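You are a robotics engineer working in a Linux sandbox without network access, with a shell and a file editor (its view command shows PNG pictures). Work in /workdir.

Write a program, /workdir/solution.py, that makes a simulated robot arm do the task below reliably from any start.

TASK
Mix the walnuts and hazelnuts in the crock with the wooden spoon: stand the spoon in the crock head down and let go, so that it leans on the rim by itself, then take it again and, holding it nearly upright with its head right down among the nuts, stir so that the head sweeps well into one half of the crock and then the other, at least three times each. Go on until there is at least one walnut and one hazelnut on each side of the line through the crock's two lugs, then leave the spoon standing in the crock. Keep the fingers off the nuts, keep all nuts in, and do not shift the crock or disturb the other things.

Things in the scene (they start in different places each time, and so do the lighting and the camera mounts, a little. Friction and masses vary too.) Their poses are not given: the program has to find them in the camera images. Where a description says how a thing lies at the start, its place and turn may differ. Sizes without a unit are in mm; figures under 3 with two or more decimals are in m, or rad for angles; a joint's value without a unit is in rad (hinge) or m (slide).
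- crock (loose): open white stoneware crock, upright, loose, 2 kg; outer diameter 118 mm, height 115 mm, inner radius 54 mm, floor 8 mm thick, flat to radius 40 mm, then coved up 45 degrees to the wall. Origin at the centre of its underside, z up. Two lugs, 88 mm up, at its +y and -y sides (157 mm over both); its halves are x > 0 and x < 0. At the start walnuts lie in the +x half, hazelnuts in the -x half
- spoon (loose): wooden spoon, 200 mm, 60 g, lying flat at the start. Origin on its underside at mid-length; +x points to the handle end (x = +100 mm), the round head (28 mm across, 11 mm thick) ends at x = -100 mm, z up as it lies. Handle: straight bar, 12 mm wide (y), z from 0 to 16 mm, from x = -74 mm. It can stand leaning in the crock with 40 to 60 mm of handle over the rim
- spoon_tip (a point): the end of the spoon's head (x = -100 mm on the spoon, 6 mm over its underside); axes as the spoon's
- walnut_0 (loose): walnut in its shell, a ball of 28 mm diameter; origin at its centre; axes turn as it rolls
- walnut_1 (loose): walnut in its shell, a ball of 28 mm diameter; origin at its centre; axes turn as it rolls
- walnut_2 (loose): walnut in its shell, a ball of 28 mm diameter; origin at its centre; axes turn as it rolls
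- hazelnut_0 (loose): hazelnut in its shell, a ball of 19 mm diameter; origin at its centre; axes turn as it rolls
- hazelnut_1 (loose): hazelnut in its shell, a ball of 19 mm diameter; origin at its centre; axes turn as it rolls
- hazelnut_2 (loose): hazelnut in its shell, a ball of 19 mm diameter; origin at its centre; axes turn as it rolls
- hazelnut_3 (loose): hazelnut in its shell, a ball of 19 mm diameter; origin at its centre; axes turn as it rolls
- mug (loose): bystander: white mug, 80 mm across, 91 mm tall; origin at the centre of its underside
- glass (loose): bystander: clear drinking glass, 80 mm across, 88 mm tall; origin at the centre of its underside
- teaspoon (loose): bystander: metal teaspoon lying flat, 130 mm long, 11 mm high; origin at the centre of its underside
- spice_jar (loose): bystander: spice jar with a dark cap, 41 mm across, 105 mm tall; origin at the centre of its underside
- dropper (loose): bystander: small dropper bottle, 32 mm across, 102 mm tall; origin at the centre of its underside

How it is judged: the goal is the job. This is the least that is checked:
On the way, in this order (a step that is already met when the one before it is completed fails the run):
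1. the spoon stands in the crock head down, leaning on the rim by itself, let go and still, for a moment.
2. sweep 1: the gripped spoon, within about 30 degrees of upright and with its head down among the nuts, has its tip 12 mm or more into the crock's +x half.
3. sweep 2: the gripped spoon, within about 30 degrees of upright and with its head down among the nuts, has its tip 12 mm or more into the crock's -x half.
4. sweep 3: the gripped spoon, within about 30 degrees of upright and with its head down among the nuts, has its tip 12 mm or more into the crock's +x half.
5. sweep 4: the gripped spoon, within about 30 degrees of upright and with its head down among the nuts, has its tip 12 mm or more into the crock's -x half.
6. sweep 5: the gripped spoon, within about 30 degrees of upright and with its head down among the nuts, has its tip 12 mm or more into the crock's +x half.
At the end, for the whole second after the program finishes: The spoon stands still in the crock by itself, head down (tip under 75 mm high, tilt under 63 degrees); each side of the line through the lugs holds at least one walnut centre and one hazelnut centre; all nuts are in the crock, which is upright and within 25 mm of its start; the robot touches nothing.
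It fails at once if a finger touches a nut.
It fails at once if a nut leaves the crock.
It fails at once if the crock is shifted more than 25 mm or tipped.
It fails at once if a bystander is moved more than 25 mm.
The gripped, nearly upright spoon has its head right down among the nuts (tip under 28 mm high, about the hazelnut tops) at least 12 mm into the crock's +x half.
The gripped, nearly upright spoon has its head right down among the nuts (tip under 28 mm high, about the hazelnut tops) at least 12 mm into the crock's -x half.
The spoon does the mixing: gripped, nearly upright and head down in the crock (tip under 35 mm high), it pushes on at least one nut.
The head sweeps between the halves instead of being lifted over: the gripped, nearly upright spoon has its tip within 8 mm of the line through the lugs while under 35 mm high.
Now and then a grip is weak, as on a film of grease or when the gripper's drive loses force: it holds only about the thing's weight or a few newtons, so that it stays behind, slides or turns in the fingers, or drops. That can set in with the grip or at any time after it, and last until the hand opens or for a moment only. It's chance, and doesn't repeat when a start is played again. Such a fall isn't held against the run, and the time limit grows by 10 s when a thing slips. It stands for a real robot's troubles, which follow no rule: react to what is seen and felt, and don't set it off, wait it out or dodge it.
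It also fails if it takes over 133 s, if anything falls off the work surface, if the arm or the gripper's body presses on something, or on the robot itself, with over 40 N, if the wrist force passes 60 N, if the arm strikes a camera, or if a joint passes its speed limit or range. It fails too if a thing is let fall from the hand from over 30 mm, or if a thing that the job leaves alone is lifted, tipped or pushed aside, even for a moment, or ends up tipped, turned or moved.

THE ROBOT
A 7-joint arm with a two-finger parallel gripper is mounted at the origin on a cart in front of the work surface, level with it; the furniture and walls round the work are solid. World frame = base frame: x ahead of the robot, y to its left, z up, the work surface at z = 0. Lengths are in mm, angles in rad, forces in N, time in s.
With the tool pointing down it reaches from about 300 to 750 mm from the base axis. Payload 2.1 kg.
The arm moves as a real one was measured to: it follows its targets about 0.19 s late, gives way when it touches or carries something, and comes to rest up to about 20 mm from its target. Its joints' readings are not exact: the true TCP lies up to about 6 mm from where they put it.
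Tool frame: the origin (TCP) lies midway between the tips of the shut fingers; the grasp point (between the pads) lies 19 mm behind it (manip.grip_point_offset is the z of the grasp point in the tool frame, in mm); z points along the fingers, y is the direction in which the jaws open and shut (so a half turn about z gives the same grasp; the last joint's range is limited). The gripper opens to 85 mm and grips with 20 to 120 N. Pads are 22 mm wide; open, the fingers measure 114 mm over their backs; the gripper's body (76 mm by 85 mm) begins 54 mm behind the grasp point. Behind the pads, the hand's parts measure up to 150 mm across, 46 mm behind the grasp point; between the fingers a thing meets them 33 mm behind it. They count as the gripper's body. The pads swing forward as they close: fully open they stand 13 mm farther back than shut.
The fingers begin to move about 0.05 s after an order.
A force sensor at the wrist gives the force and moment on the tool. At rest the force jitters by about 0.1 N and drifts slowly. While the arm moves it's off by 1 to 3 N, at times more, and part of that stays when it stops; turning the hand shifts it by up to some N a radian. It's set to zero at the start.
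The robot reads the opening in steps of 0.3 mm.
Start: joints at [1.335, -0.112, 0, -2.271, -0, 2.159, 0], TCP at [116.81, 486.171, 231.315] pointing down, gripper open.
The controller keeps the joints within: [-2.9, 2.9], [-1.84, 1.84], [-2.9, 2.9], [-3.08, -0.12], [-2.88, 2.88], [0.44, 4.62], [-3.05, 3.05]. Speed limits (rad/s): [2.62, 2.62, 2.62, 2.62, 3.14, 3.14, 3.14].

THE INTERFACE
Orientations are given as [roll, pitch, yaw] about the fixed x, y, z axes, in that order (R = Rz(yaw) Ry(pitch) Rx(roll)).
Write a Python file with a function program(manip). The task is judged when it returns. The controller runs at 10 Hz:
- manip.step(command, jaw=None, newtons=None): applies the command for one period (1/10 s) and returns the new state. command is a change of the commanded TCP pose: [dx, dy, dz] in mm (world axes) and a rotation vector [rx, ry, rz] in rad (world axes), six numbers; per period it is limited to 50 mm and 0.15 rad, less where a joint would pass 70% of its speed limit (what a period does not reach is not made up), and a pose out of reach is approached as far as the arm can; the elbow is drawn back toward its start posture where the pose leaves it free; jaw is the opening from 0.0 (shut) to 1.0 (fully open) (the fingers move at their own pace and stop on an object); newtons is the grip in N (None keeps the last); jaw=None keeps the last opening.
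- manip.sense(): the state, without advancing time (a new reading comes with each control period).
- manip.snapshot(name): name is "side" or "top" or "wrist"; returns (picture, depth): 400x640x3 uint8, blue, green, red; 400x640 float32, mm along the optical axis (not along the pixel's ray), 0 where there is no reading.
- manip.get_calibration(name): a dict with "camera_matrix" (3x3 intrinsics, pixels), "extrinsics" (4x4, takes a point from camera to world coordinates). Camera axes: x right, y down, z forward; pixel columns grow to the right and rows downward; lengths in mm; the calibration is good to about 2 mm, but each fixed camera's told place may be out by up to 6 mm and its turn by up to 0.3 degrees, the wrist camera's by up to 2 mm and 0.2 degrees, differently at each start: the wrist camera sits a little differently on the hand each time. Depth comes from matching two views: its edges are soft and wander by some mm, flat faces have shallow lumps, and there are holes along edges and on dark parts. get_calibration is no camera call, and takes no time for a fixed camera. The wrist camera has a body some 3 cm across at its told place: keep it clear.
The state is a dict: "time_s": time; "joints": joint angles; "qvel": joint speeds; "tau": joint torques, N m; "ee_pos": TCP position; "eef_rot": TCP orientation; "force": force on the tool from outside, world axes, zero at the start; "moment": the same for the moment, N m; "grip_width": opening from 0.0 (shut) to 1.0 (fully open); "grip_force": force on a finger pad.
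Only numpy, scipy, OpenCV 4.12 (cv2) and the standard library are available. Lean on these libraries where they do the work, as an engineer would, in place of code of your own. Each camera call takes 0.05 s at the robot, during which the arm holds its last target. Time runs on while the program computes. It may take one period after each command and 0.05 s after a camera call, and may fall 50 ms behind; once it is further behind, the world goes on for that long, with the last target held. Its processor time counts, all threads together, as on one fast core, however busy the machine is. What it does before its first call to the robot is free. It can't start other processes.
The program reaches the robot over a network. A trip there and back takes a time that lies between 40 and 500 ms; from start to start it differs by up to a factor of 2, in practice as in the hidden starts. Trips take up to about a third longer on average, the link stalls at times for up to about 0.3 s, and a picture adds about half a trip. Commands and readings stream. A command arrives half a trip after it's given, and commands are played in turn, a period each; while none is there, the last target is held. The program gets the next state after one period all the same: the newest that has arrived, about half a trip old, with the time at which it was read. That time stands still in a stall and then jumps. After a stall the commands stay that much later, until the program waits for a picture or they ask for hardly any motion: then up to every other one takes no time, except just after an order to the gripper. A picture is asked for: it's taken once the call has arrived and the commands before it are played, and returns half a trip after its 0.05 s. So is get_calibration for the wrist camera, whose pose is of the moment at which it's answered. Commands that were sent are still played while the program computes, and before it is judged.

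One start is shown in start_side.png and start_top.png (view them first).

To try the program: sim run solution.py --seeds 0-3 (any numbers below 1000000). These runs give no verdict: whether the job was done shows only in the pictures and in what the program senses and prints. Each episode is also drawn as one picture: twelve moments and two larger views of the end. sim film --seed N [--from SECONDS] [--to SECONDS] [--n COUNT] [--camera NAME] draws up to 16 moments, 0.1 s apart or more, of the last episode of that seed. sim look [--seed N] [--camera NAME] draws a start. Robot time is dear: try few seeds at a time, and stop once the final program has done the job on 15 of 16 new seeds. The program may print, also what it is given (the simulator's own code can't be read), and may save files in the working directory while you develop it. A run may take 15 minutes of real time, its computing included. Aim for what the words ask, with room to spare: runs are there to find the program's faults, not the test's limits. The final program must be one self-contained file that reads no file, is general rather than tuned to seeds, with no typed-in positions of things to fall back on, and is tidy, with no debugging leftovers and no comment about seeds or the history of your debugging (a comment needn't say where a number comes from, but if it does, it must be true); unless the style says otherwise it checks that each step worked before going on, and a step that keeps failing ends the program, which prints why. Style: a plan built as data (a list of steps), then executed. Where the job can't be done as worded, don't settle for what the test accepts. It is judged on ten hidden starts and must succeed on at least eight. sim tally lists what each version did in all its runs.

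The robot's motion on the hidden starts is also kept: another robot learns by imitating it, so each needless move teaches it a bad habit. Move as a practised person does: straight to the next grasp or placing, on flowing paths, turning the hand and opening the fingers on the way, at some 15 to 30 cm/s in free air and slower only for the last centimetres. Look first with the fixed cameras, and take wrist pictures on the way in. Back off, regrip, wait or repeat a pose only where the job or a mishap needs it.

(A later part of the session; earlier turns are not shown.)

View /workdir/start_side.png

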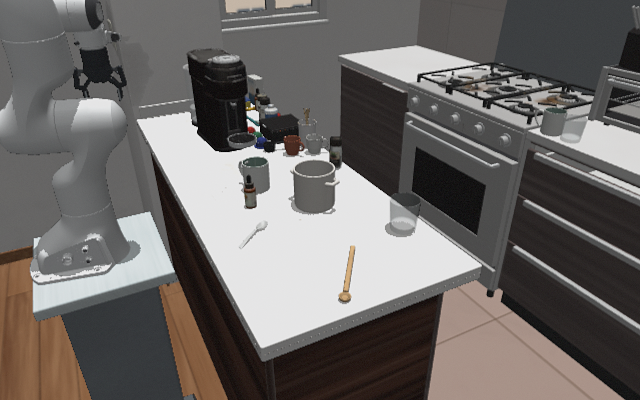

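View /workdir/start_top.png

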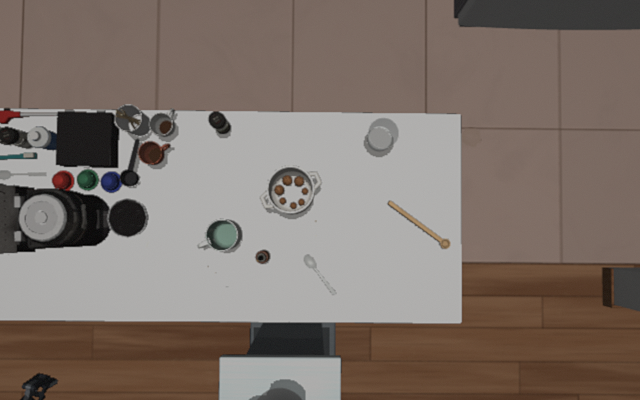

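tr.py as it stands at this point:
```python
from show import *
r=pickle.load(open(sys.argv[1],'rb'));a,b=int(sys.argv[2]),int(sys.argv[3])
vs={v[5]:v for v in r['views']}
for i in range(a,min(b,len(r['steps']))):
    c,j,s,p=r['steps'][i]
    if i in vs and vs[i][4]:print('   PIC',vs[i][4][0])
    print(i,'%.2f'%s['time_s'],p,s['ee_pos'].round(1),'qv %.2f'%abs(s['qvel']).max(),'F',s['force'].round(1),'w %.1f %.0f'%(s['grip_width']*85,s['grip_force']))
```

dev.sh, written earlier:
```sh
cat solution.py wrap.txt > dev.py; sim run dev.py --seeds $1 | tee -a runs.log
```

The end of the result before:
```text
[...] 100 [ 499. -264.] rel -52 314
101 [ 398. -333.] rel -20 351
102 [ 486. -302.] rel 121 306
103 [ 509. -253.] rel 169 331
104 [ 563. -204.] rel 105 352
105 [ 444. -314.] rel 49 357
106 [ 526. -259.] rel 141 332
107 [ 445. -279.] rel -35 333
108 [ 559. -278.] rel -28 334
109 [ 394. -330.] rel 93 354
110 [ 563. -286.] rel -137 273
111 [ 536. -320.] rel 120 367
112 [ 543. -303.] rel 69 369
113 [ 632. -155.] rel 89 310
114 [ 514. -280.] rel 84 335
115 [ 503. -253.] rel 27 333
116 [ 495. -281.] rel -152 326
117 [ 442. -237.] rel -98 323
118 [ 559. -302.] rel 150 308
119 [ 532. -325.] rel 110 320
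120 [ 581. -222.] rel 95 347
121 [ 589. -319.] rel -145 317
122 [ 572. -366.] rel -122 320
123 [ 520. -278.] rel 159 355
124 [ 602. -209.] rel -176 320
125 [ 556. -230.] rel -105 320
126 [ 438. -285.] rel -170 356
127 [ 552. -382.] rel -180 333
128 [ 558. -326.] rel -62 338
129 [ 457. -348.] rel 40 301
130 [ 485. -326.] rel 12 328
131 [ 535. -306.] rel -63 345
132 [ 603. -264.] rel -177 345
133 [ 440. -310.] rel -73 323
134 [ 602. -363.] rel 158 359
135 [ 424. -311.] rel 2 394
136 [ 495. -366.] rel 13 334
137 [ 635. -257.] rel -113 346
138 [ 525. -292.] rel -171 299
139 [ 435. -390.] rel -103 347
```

```bash
cd /workdir; bash dev.sh 135,101,130,113 | cut -c1-170
```

```text
seed 135: ran (43.64 s, 0.89 s of it while the program computed)
  peaks (forces smoothed over 0.04 s; joint_speed as a share of its limit): {'wrist_N': 4.62, 'joint_speed': 0.48}
  printed:
    [  0.5 s] survey
    [  0.5 s] pick
    [  0.5 s] DBG grasp [ 346.61 -284.94    3.     -0.47    0.  ] stand 1.10
    [ 10.7 s] DBG grip 9.5 80 N err [-2.27 -0.52 -0.45 -0.01  0.01  0.01]
    [ 10.7 s] carry
    [ 11.7 s] 'carry' failed: the spoon slid out of the fingers
    [ 11.7 s] search
    [ 13.1 s] pick
    [ 13.1 s] DBG grasp [ 345.58 -282.91    3.     -0.49    0.  ] stand 1.08
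    [ 18.4 s] DBG grip 9.5 82 N err [-0.84  0.46 -0.9   0.    0.    0.  ]
    [ 18.4 s] carry
    [ 22.0 s] DBG held [-167.06    0.     -3.63] seen [-173.83    1.13   -3.42] [648. -24.   0.] gf 81
    [ 22.0 s] stand
    [ 23.4 s] DBG let go [ 9.29 18.52 14.54] 0.51 F [ 2.8  -0.52  0.53]
    [ 26.4 s] DBG stands [12.9  41.5   9.73] 0.69 1.17 Crock(base=array([652.38, -15.99,   3.48]), lug_angle=np.float64(-1.264402449670028), lug_evidence=856)
    [ 26.4 s] retake
    [ 28.9 s] DBG grip 11.3 75 N err [ 2.16 -0.11 -6.8   0.    0.02  0.01]
    [ 28.9 s] stir
    [ 38.0 s] DBG held [  4.73   0.   165.71] seen [  8.03   2.07 164.62] [653.79 -16.54   3.64] gf 78
    [ 38.0 s] 6 sweeps so far, nuts mixed by 18 mm
    [ 38.0 s] mix
    [ 38.0 s] leave
    [ 39.4 s] DBG let go [10.81 11.19  8.46] 0.51 F [ 1.18 -1.93 -0.04]
    [ 41.5 s] DBG stands [13.61 23.17  8.67] 0.59 1.09 Crock(base=array([652.99, -22.31,   3.56]), lug_angle=np.float64(-1.2833842742539754), lug_evidence=957)
    [ 41.5 s] the spoon stands in the crock, nuts mixed by 16 mm
    [ 41.5 s] done
    REC d/r_221922181.pkl
seed 101: ran (39.87 s, 0.97 s of it while the program computed)
  peaks (forces smoothed over 0.04 s; joint_speed as a share of its limit): {'wrist_N': 3.58, 'joint_speed': 0.56}
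  printed:
    [  0.5 s] survey
    [  0.5 s] pick
    [  0.5 s] DBG grasp [ 371.23 -292.26   10.5     5.29    0.75] stand 4.77
    [  9.3 s] DBG grip 9.0 78 N err [-3.2  -4.29 -0.11 -0.02  0.01  0.  ]
    [  9.3 s] carry
    [ 13.7 s] DBG held [-123.51    0.    116.69] seen [-123.57   -2.84  118.02] [685.4  -11.31   6.4 ] gf 78
    [ 13.7 s] stand
    [ 15.2 s] DBG let go [ -4.02 -18.05  13.36] 0.50 F [-0.74 -0.18 -0.76]
    [ 17.7 s] DBG stands [ -9.14 -41.88  11.28] 0.69 -1.60 Crock(base=array([690.29, -10.88,   6.9 ]), lug_angle=np.float64(-0.010174481726652251), lug_evidence=1092)
    [ 17.7 s] retake
    [ 20.0 s] DBG grip 10.8 78 N err [ 1.75  1.06  0.13  0.   -0.   -0.  ]
    [ 20.0 s] stir
    [ 28.8 s] DBG held [  1.57   0.   159.18] seen [  4.63   0.76 157.45] [688.8   -8.77   4.61] gf 78
    [ 28.8 s] 7 sweeps so far, nuts mixed by 0 mm
    [ 28.8 s] mix
    [ 31.6 s] DBG held [  4.63   0.76 157.45] seen [  4.73  -0.05 157.6 ] [687.71  -9.22   3.6 ] gf 78
    [ 31.6 s] 7 sweeps so far, nuts mixed by 0 mm
    [ 34.1 s] DBG held [  4.73  -0.05 157.6 ] seen [  3.59   0.31 157.62] [688.52  -9.33   4.14] gf 78
    [ 34.1 s] 8 sweeps so far, nuts mixed by 10 mm
    [ 34.1 s] leave
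    [ 35.5 s] DBG let go [ -2.28 -11.01  11.85] 0.49 F [-0.61  0.44 -0.  ]
    [ 37.7 s] DBG stands [  0.01 -22.65  10.64] 0.57 -1.51 Crock(base=array([687.76,  -5.67,   4.36]), lug_angle=np.float64(-0.008526866108017783), lug_evidence=1229)
    [ 37.7 s] the spoon stands in the crock, nuts mixed by 13 mm
    [ 37.7 s] done
    REC d/r_221919409.pkl
seed 130: ran (38.52 s, 1.1 s of it while the program computed)
  peaks (forces smoothed over 0.04 s; joint_speed as a share of its limit): {'wrist_N': 7.6, 'joint_speed': 0.52}
  printed:
    [  0.3 s] survey
    [  0.3 s] pick
    [  0.3 s] DBG grasp [ 393.31 -315.48    3.     -0.44    0.  ] stand 1.13
    [ 10.1 s] DBG grip 9.8 82 N err [-0.66 -0.77  0.55 -0.01  0.01 -0.  ]
    [ 10.1 s] carry
    [ 13.5 s] DBG held [-167.77    0.     -5.13] seen [-178.99   -0.92   -6.21] [ 540. -184.    0.] gf 82
    [ 13.5 s] the spoon's tip has moved 11 mm in the hand
    [ 13.5 s] stand
    [ 15.1 s] DBG let go [ 0.02 12.54 12.81] 0.50 F [-0.18  1.8  -0.43]
    [ 17.9 s] DBG stands [-8.84 41.26 11.56] 0.66 1.46 Crock(base=array([ 544.97, -189.66,    0.58]), lug_angle=np.float64(0.11069321976083102), lug_evidence=941)
    [ 17.9 s] retake
    [ 17.9 s] line up
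    [ 19.9 s] DBG stands [-6.92 41.67 12.97] 0.67 1.44 Crock(base=array([ 544.3 , -193.93,    1.73]), lug_angle=np.float64(0.10641490213890092), lug_evidence=941)
    [ 19.9 s] retake
    [ 22.0 s] DBG grip 11.6 78 N err [-1.44  2.37 -0.95 -0.01 -0.   -0.  ]
    [ 22.0 s] stir
    [ 30.6 s] DBG held [  0.67   0.   162.1 ] seen [  1.07  -1.43 165.83] [ 544.33 -192.3     0.85] gf 79
    [ 30.6 s] 6 sweeps so far, nuts mixed by 0 mm
    [ 30.6 s] mix
    [ 33.3 s] DBG held [  1.07  -1.43 165.83] seen [  0.44  -1.34 166.07] [ 544.78 -192.21    1.36] gf 79
    [ 33.3 s] 6 sweeps so far, nuts mixed by 18 mm
    [ 33.3 s] leave
    [ 34.6 s] DBG let go [ 1.34 12.85 11.59] 0.49 F [-0.94  1.52 -0.69]
    [ 36.6 s] DBG stands [ 6.26 22.9  10.36] 0.57 1.17 Crock(base=array([ 543.52, -193.68,   -0.01]), lug_angle=np.float64(0.10654487363490861), lug_evidence=1031)
    [ 36.6 s] the spoon stands in the crock, nuts mixed by 27 mm
    [ 36.6 s] done
    REC d/r_221918945.pkl
seed 113: ran (41.5 s, 1.14 s of it while the program computed)
  peaks (forces smoothed over 0.04 s; joint_speed as a share of its limit): {'wrist_N': 5.29, 'joint_speed': 0.44}
  printed:
    [  0.4 s] survey
    [  0.4 s] pick
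    [  0.4 s] DBG grasp [ 602.64 -233.61   10.5     1.22    0.75] stand 1.75
    [  8.3 s] DBG grip 8.4 78 N err [ 4.19  3.34 -1.04  0.01 -0.01  0.  ]
    [  8.3 s] carry
    [  9.4 s] 'carry' failed: the spoon slid out of the fingers
    [  9.4 s] search
    [ 10.7 s] pick
    [ 10.7 s] DBG grasp [ 560.63 -276.64   10.5     1.01    0.75] stand 2.05
    [ 15.8 s] DBG grip 8.7 78 N err [-2.25  0.18 -1.4  -0.    0.01  0.01]
    [ 15.8 s] carry
    [ 18.8 s] DBG held [-118.44    0.    117.72] seen [-117.39    1.38  120.28] [513.82  33.7    1.85] gf 78
    [ 18.8 s] stand
    [ 20.2 s] DBG let go [-11.59   9.38  13.89] 0.49 F [-0.97 -0.41  0.21]
    [ 22.4 s] DBG stands [-15.6   18.85  11.91] 0.58 2.14 Crock(base=array([509.14,  34.79,   2.94]), lug_angle=np.float64(-0.8134959107728512), lug_evidence=485)
    [ 22.4 s] retake
    [ 24.3 s] DBG grip 11.3 78 N err [ 2.27 -3.84  1.99 -0.   -0.   -0.01]
    [ 24.3 s] stir
    [ 33.0 s] DBG held [  2.93   0.   155.89] seen [  4.74   0.01 157.52] [508.63  35.93   1.98] gf 78
    [ 33.0 s] 6 sweeps so far, nuts mixed by 0 mm
    [ 33.0 s] mix
    [ 36.3 s] DBG held [  4.74   0.01 157.52] seen [  4.26  -0.76 157.6 ] [508.91  36.69   2.29] gf 78
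    [ 36.3 s] 8 sweeps so far, nuts mixed by 20 mm
    [ 36.3 s] leave
    [ 37.7 s] DBG let go [-12.03  18.4   10.42] 0.51 F [-0.57 -2.31 -1.34]
    [ 39.6 s] DBG stands [-8.67 23.59  9.84] 0.58 2.02 Crock(base=array([508.  ,  34.65,  -0.55]), lug_angle=np.float64(-0.8804760150291882), lug_evidence=794)
    [ 39.6 s] the spoon stands in the crock, nuts mixed by 19 mm
    [ 39.6 s] done
    REC d/r_221945859.pkl
seed 101 drawn, picture: /workdir/pics/film_23_101.png
seed 113 drawn, picture: /workdir/pics/film_23_113.png
seed 130 drawn, picture: /workdir/pics/film_23_130.png
seed 135 drawn, picture: /workdir/pics/film_23_135.png
4 run
```

```bash
cd /workdir; python3 tr.py d/r_221945859.pkl 52 110; python3 tr.py d/r_221922181.pkl 70 100; sim film --seed 113 --from 7.8 --to 11 --n 12 --camera side; sim film --seed 135 --from 18 --to 29 --n 16 --camera side
```

```text
52 7.12 [ 599.68 -233.03   16.34    1.22    0.75] [ 593.9 -232.7   31.3] qv 0.20 F [-1.2 -2.1 -1.9] w 40.1 0
53 7.23 [ 599.69 -233.03   15.14    1.22    0.75] [ 593.9 -232.3   23.3] qv 0.16 F [-1.2 -2.1 -1.5] w 40.1 0
54 7.33 [ 599.69 -233.03   15.14    1.22    0.75] [ 594.3 -233.3   20.7] qv 0.15 F [-1.3 -1.7 -1. ] w 40.1 0
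55 7.43 [ 599.69 -233.03   15.14    1.22    0.75] [ 594.7 -234.6   19.3] qv 0.14 F [-1.5 -2.2 -1.1] w 40.1 0
56 7.53 [ 599.69 -233.03   15.14    1.22    0.75] [ 594.8 -235.4   18. ] qv 0.14 F [-1.1 -1.8 -0.7] w 40.1 0
57 7.62 [ 599.69 -233.03   15.14    1.22    0.75] [ 594.8 -235.6   16.9] qv 0.13 F [-1.2 -1.7 -1. ] w 40.1 0
58 7.73 [ 599.69 -233.03   15.14    1.22    0.75] [ 594.8 -235.6   15.9] qv 0.12 F [-1.5 -2.1 -0.5] w 40.1 0
59 7.83 [ 599.69 -233.03   15.14    1.22    0.75] [ 594.9 -235.6   15.6] qv 0.11 F [-1.3 -1.8 -0.8] w 40.1 0
60 7.93 [ 599.69 -233.03   15.14    1.22    0.75] [ 595.1 -235.7   15.6] qv 0.11 F [-1.6 -2.1 -0.8] w 40.1 0
61 8.03 [ 599.69 -233.03   15.14    1.22    0.75] [ 595.2 -235.9   15.8] qv 0.10 F [-1.4 -1.7 -0.8] w 26.9 0
62 8.12 [ 599.69 -233.03   15.14    1.22    0.75] [ 595.3 -236.1   15.9] qv 0.10 F [-1.1 -1.8 -0.7] w 13.2 0
63 8.23 [ 599.69 -233.03   15.14    1.22    0.75] [ 595.5 -236.3   16.2] qv 0.09 F [-1.3 -1.9 -1.3] w 8.4 78
64 8.32 [ 599.69 -233.03   15.14    1.22    0.75] [ 595.5 -236.4   16.2] qv 0.09 F [-1.4 -2.  -0.7] w 8.4 78
65 8.43 [ 599.68 -233.01   21.94    1.22    0.75] [ 595.5 -236.4   16.2] qv 0.08 F [-1.1 -1.7 -0.6] w 8.4 78
66 8.52 [ 599.65 -232.93   35.56    1.22    0.75] [ 595.6 -236.4   16.2] qv 0.08 F [-1.5 -1.7 -0.6] w 8.4 78
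67 8.63 [ 599.55 -232.66   55.98    1.22    0.74] [ 595.6 -236.5   16.2] qv 0.08 F [-1.5 -1.8 -0.5] w 8.4 78
68 8.73 [ 599.31 -232.     83.2     1.23    0.73] [ 595.6 -236.3   16.5] qv 0.08 F [-1.4 -2.1 -0.8] w 8.4 78
69 8.82 [ 598.95 -231.01  110.41    1.23    0.71] [ 596.  -236.    17.7] qv 0.10 F [-1.8 -2.1 -2.3] w 8.4 78
70 8.93 [ 598.46 -229.67  137.6     1.24    0.69] [ 597.9 -236.3   23. ] qv 0.14 F [-1.3 -1.6 -3.2] w 8.4 78
71 9.03 [ 597.84 -227.97  164.77    1.25    0.66] [ 601.  -237.3   36.3] qv 0.29 F [-1.2 -2.3 -2.7] w 8.4 78
72 9.12 [ 597.09 -225.91  191.91    1.26    0.62] [ 603.9 -238.5   58.9] qv 0.44 F [-1.4 -1.9 -3.1] w 8.4 78
73 9.23 [ 596.2  -223.49  219.01    1.28    0.58] [ 606.4 -239.5   90.5] qv 0.53 F [-0.9 -2.6 -1.7] w 8.4 78
74 9.32 [ 594.98 -220.14  246.      1.3     0.52] [ 607.6 -238.9  119.6] qv 0.55 F [-0.9 -2.  -1.3] w 8.4 61
75 9.43 [ 592.6  -213.63  272.29    1.32    0.46] [ 607.7 -236.6  151.1] qv 0.55 F [-1.5 -2.  -1.1] w 2.9 0
76 9.53 [ 592.6  -213.63  272.29    1.32    0.46] [ 606.6 -233.5  181. ] qv 0.54 F [-1.6 -2.1 -0.6] w 0.0 0
77 9.62 [ 592.6  -213.63  272.29    1.32    0.46] [ 604.8 -229.8  209.5] qv 0.50 F [-0.5 -1.7 -0.5] w 0.0 0
78 9.72 [ 592.6  -213.63  272.29    1.32    0.46] [ 602.6 -225.5  236.9] qv 0.50 F [-0.6 -3.1 -0.2] w 0.0 0
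79 9.82 [ 592.6  -213.63  272.29    1.32    0.46] [ 600.7 -219.7  262.4] qv 0.40 F [-1.4 -1.5  1.2] w 12.1 0
80 9.93 [ 592.6  -213.63  272.29    1.32    0.46] [ 600.2 -213.4  279.2] qv 0.21 F [-0.8 -0.2  1.5] w 26.9 0
81 10.03 [ 592.6  -213.63  272.29    1.32    0.46] [ 599.5 -211.4  284.4] qv 0.03 F [-0.9 -1.4  1. ] w 41.7 0
82 10.12 [ 592.6  -213.63  272.29    1.32    0.46] [ 598.4 -212.5  282.7] qv 0.03 F [-1.4 -1.9 -0.3] w 55.4 0
83 10.22 [ 592.6  -213.63  272.29    1.32    0.46] [ 597.3 -213.8  280.1] qv 0.03 F [-1.2 -2.1 -0.8] w 55.9 0
   PIC [ 596.76 -214.57  277.99]
84 10.93 [ 589.73 -219.48  271.36    1.29    0.47] [ 596.8 -214.6  278. ] qv 0.00 F [-1.1 -2.2 -0.5] w 55.9 0
85 11.03 [ 584.41 -230.17  264.94    1.24    0.5 ] [ 596.8 -214.6  278. ] qv 0.00 F [-1.1 -1.9 -0.5] w 55.9 0
86 11.13 [ 578.13 -242.44  249.88    1.19    0.54] [ 596.8 -214.6  278. ] qv 0.00 F [-1.3 -2.  -0.5] w 55.9 0
87 11.24 [ 571.67 -254.74  226.39    1.14    0.58] [ 596.1 -215.9  277.6] qv 0.07 F [-0.6 -1.  -0.3] w 41.7 0
88 11.34 [ 566.39 -264.56  201.46    1.1     0.62] [ 592.7 -221.8  275.2] qv 0.18 F [-0.8 -0.3  0.7] w 40.1 0
89 11.43 [ 561.8  -272.92  175.87    1.07    0.66] [ 588.5 -231.3  269.9] qv 0.35 F [ 0.3 -2.   1. ] w 40.1 0
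90 11.54 [ 557.68 -280.29  149.89    1.04    0.7 ] [ 580.7 -246.1  256.1] qv 0.48 F [-1.4 -1.2  1.7] w 40.1 0
91 11.64 [ 554.82 -285.34  130.25    1.02    0.72] [ 572.5 -259.7  234.7] qv 0.52 F [-1.4 -2.8  0.3] w 40.1 0
92 11.73 [ 553.   -288.53  117.09    1.01    0.74] [ 565.6 -269.5  210.4] qv 0.52 F [-2.1 -2.5 -0.8] w 40.1 0
93 11.83 [ 552.12 -290.07  110.5     1.01    0.75] [ 559.5 -276.7  182.7] qv 0.47 F [-1.6 -2.4 -0.8] w 40.1 0
94 11.93 [ 552.12 -290.07  110.5     1.01    0.75] [ 554.7 -282.   156.3] qv 0.43 F [-1.7 -1.6 -1.7] w 40.1 0
95 12.04 [ 552.12 -290.07  110.5     1.01    0.75] [ 549.8 -286.9  131.5] qv 0.34 F [-2.3 -2.  -1.6] w 40.1 0
96 12.14 [ 552.12 -290.07  110.5     1.01    0.75] [ 546.5 -290.5  114.6] qv 0.26 F [-2.8 -2.2 -2.4] w 40.1 0
97 12.23 [ 552.12 -290.07  110.5     1.01    0.75] [ 545.1 -292.5  105.3] qv 0.14 F [-1.5 -2.4 -2.2] w 40.1 0
   PIC [ 548.91 -290.66  103.64]
98 12.76 [ 553.68 -288.13  104.32    1.01    0.75] [ 549.  -290.7  103.8] qv 0.01 F [-1.6 -1.5 -1. ] w 40.1 0
99 12.86 [ 556.59 -284.53   91.83    1.01    0.75] [ 548.9 -291.   103.8] qv 0.01 F [-1.5 -1.8 -0.6] w 40.1 0
100 12.97 [ 560.31 -279.94   72.74    1.01    0.75] [ 548.8 -291.2  103.8] qv 0.00 F [-1.4 -1.7 -0.7] w 40.1 0
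101 13.07 [ 563.27 -276.28   52.19    1.01    0.75] [ 549.  -291.2  103.9] qv 0.03 F [-1.4 -1.6 -0.9] w 40.1 0
102 13.17 [ 564.53 -274.73   39.28    1.01    0.75] [ 550.5 -290.9  103.3] qv 0.12 F [-1.8 -2.1 -0. ] w 40.1 0
103 13.26 [ 565.07 -274.06   31.22    1.01    0.75] [ 552.5 -289.4   98.6] qv 0.23 F [-2.1 -1.9  0.3] w 40.1 0
104 13.37 [ 565.31 -273.76   25.98    1.01    0.75] [ 555.5 -286.4   85.6] qv 0.31 F [-1.3 -1.2  0.9] w 40.1 0
105 13.47 [ 565.46 -273.58   21.23    1.01    0.75] [ 557.5 -282.5   68. ] qv 0.34 F [-0.7 -2.2 -0.5] w 40.1 0
106 13.56 [ 565.52 -273.5    17.66    1.01    0.75] [ 557.8 -278.8   51.4] qv 0.30 F [-1.3 -1.5 -1.3] w 40.1 0
107 13.66 [ 565.54 -273.48   15.28    1.01    0.75] [ 557.1 -275.8   36.9] qv 0.21 F [-1.5 -2.  -2. ] w 40.1 0
108 13.76 [ 565.54 -273.47   14.09    1.01    0.75] [ 557.  -274.6   28.1] qv 0.13 F [-1.5 -1.6 -1.3] w 40.1 0
109 13.87 [ 565.54 -273.47   14.09    1.01    0.75] [ 558.  -274.7   23.4] qv 0.08 F [-1.6 -2.1 -0.7] w 40.1 0
70 9.65 [ 348.04 -279.83    5.56   -0.49    0.  ] [ 348.4 -272.     6.1] qv 0.05 F [-0.2 -0.8  0.1] w 40.1 0
71 9.74 [ 348.04 -279.83    5.56   -0.49    0.  ] [ 348.6 -272.     6. ] qv 0.05 F [-0.2 -0.9 -0.1] w 40.1 0
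72 9.85 [ 348.04 -279.83    5.56   -0.49    0.  ] [ 348.9 -272.8    6.1] qv 0.07 F [-0.2 -0.8  0.1] w 40.1 0
73 9.95 [ 348.04 -279.83    5.56   -0.49    0.  ] [ 349.1 -274.3    6.3] qv 0.08 F [-0.2 -1.4 -0.2] w 40.1 0
74 10.04 [ 348.04 -279.83    5.56   -0.49    0.  ] [ 349.1 -275.7    6.3] qv 0.08 F [-0.3 -1.2 -0.2] w 40.1 0
75 10.15 [ 348.04 -279.83    5.56   -0.49    0.  ] [ 349.1 -276.9    6.2] qv 0.07 F [ 0.2 -1.2  0. ] w 40.1 0
76 10.25 [ 348.04 -279.83    5.56   -0.49    0.  ] [ 349.2 -277.5    6. ] qv 0.06 F [-0.1 -1.1 -0.2] w 40.1 0
77 10.35 [ 348.04 -279.83    5.56   -0.49    0.  ] [ 349.4 -277.8    5.9] qv 0.05 F [-0.1 -0.9 -0.1] w 40.1 0
78 10.44 [ 348.04 -279.83    5.56   -0.49    0.  ] [ 349.6 -277.9    5.8] qv 0.05 F [-0.  -0.9 -0.1] w 33.0 0
79 10.55 [ 348.04 -279.83    5.56   -0.49    0.  ] [ 349.6 -278.1    5.7] qv 0.05 F [-0.5 -1.6 -0.3] w 16.9 0
80 10.64 [ 348.04 -279.83    5.56   -0.49    0.  ] [ 350.3 -279.2    6.2] qv 0.05 F [ 0.1 -1.2 -0.5] w 9.5 80
81 10.73 [ 348.04 -279.83    5.56   -0.49    0.  ] [ 350.3 -279.3    6. ] qv 0.04 F [-1.  -0.2  2.7] w 9.5 80
82 10.84 [ 348.06 -279.82   12.38   -0.49   -0.  ] [ 350.3 -279.5    6. ] qv 0.04 F [-0.1 -1.4 -0.5] w 11.1 28
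83 10.95 [ 348.17 -279.74   26.02   -0.49   -0.  ] [ 350.1 -279.4    5.7] qv 0.04 F [ 0.1 -1.2  0. ] w 11.9 3
84 11.05 [ 348.51 -279.49   46.48   -0.49   -0.01] [ 350.  -279.4    5.6] qv 0.04 F [-0.2 -1.1  0.2] w 11.9 3
85 11.14 [ 349.36 -278.88   73.75   -0.47   -0.02] [ 350.  -279.4    5.6] qv 0.04 F [-0.1 -1.   0.2] w 11.9 3
86 11.25 [ 350.65 -277.94  100.99   -0.45   -0.04] [ 349.8 -279.6    5.5] qv 0.06 F [ 0.1 -1.1 -0.3] w 11.9 3
87 11.35 [ 352.38 -276.69  128.19   -0.43   -0.06] [ 349.7 -280.     5.7] qv 0.18 F [-0.4 -1.5 -1. ] w 11.9 3
88 11.44 [ 354.57 -275.1   155.34   -0.4    -0.09] [ 350.6 -280.7    8.6] qv 0.30 F [-0.4 -1.2 -2.1] w 11.9 2
89 11.54 [ 357.23 -273.18  182.43   -0.36   -0.13] [ 351.7 -281.9   18.6] qv 0.50 F [ 0.2 -1.1 -1.5] w 11.9 1
90 11.65 [ 360.35 -270.92  209.44   -0.31   -0.17] [ 354.7 -284.5   40.2] qv 0.83 F [ 0.  -1.  -1.3] w 0.0 0
91 11.75 [ 360.35 -270.92  209.44   -0.31   -0.17] [ 358.8 -286.5   68.5] qv 1.03 F [-0.3 -1.4 -0.6] w 0.0 0
92 11.85 [ 360.35 -270.92  209.44   -0.31   -0.17] [ 361.8 -286.6  100.1] qv 1.12 F [-0.2 -1.5 -0.8] w 0.0 0
93 11.95 [ 360.35 -270.92  209.44   -0.31   -0.17] [ 362.6 -285.2  131.5] qv 1.16 F [-0.9 -1.6 -0.8] w 0.0 0
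94 12.04 [ 360.35 -270.92  209.44   -0.31   -0.17] [ 362.7 -282.7  158.9] qv 1.17 F [-0.1 -0.5 -0.2] w 0.0 0
95 12.14 [ 360.35 -270.92  209.44   -0.31   -0.17] [ 363.6 -279.2  187.1] qv 0.97 F [-0.4 -1.1  0.9] w 7.1 0
96 12.24 [ 360.35 -270.92  209.44   -0.31   -0.17] [ 367.5 -277.4  207. ] qv 0.40 F [ 0.4 -1.2  2. ] w 21.9 0
97 12.35 [ 360.35 -270.92  209.44   -0.31   -0.17] [ 369.2 -276.3  213.7] qv 0.08 F [ 0.5 -0.9  1. ] w 38.0 0
98 12.45 [ 360.35 -270.92  209.44   -0.31   -0.17] [ 368.4 -275.3  213.2] qv 0.03 F [ 0.2 -1.   0.2] w 53.0 0
   PIC [ 367.47 -275.16  211.  ]
99 13.26 [ 361.2  -273.55  208.1    -0.33   -0.16] [ 367.5 -275.2  211. ] qv 0.00 F [ 0.3 -1.1  0. ] w 55.9 0
picture: /workdir/pics/part_0_113.png
picture: /workdir/pics/part_1_135.png
```

View /workdir/pics/part_0_113.png

View /workdir/pics/part_1_135.png

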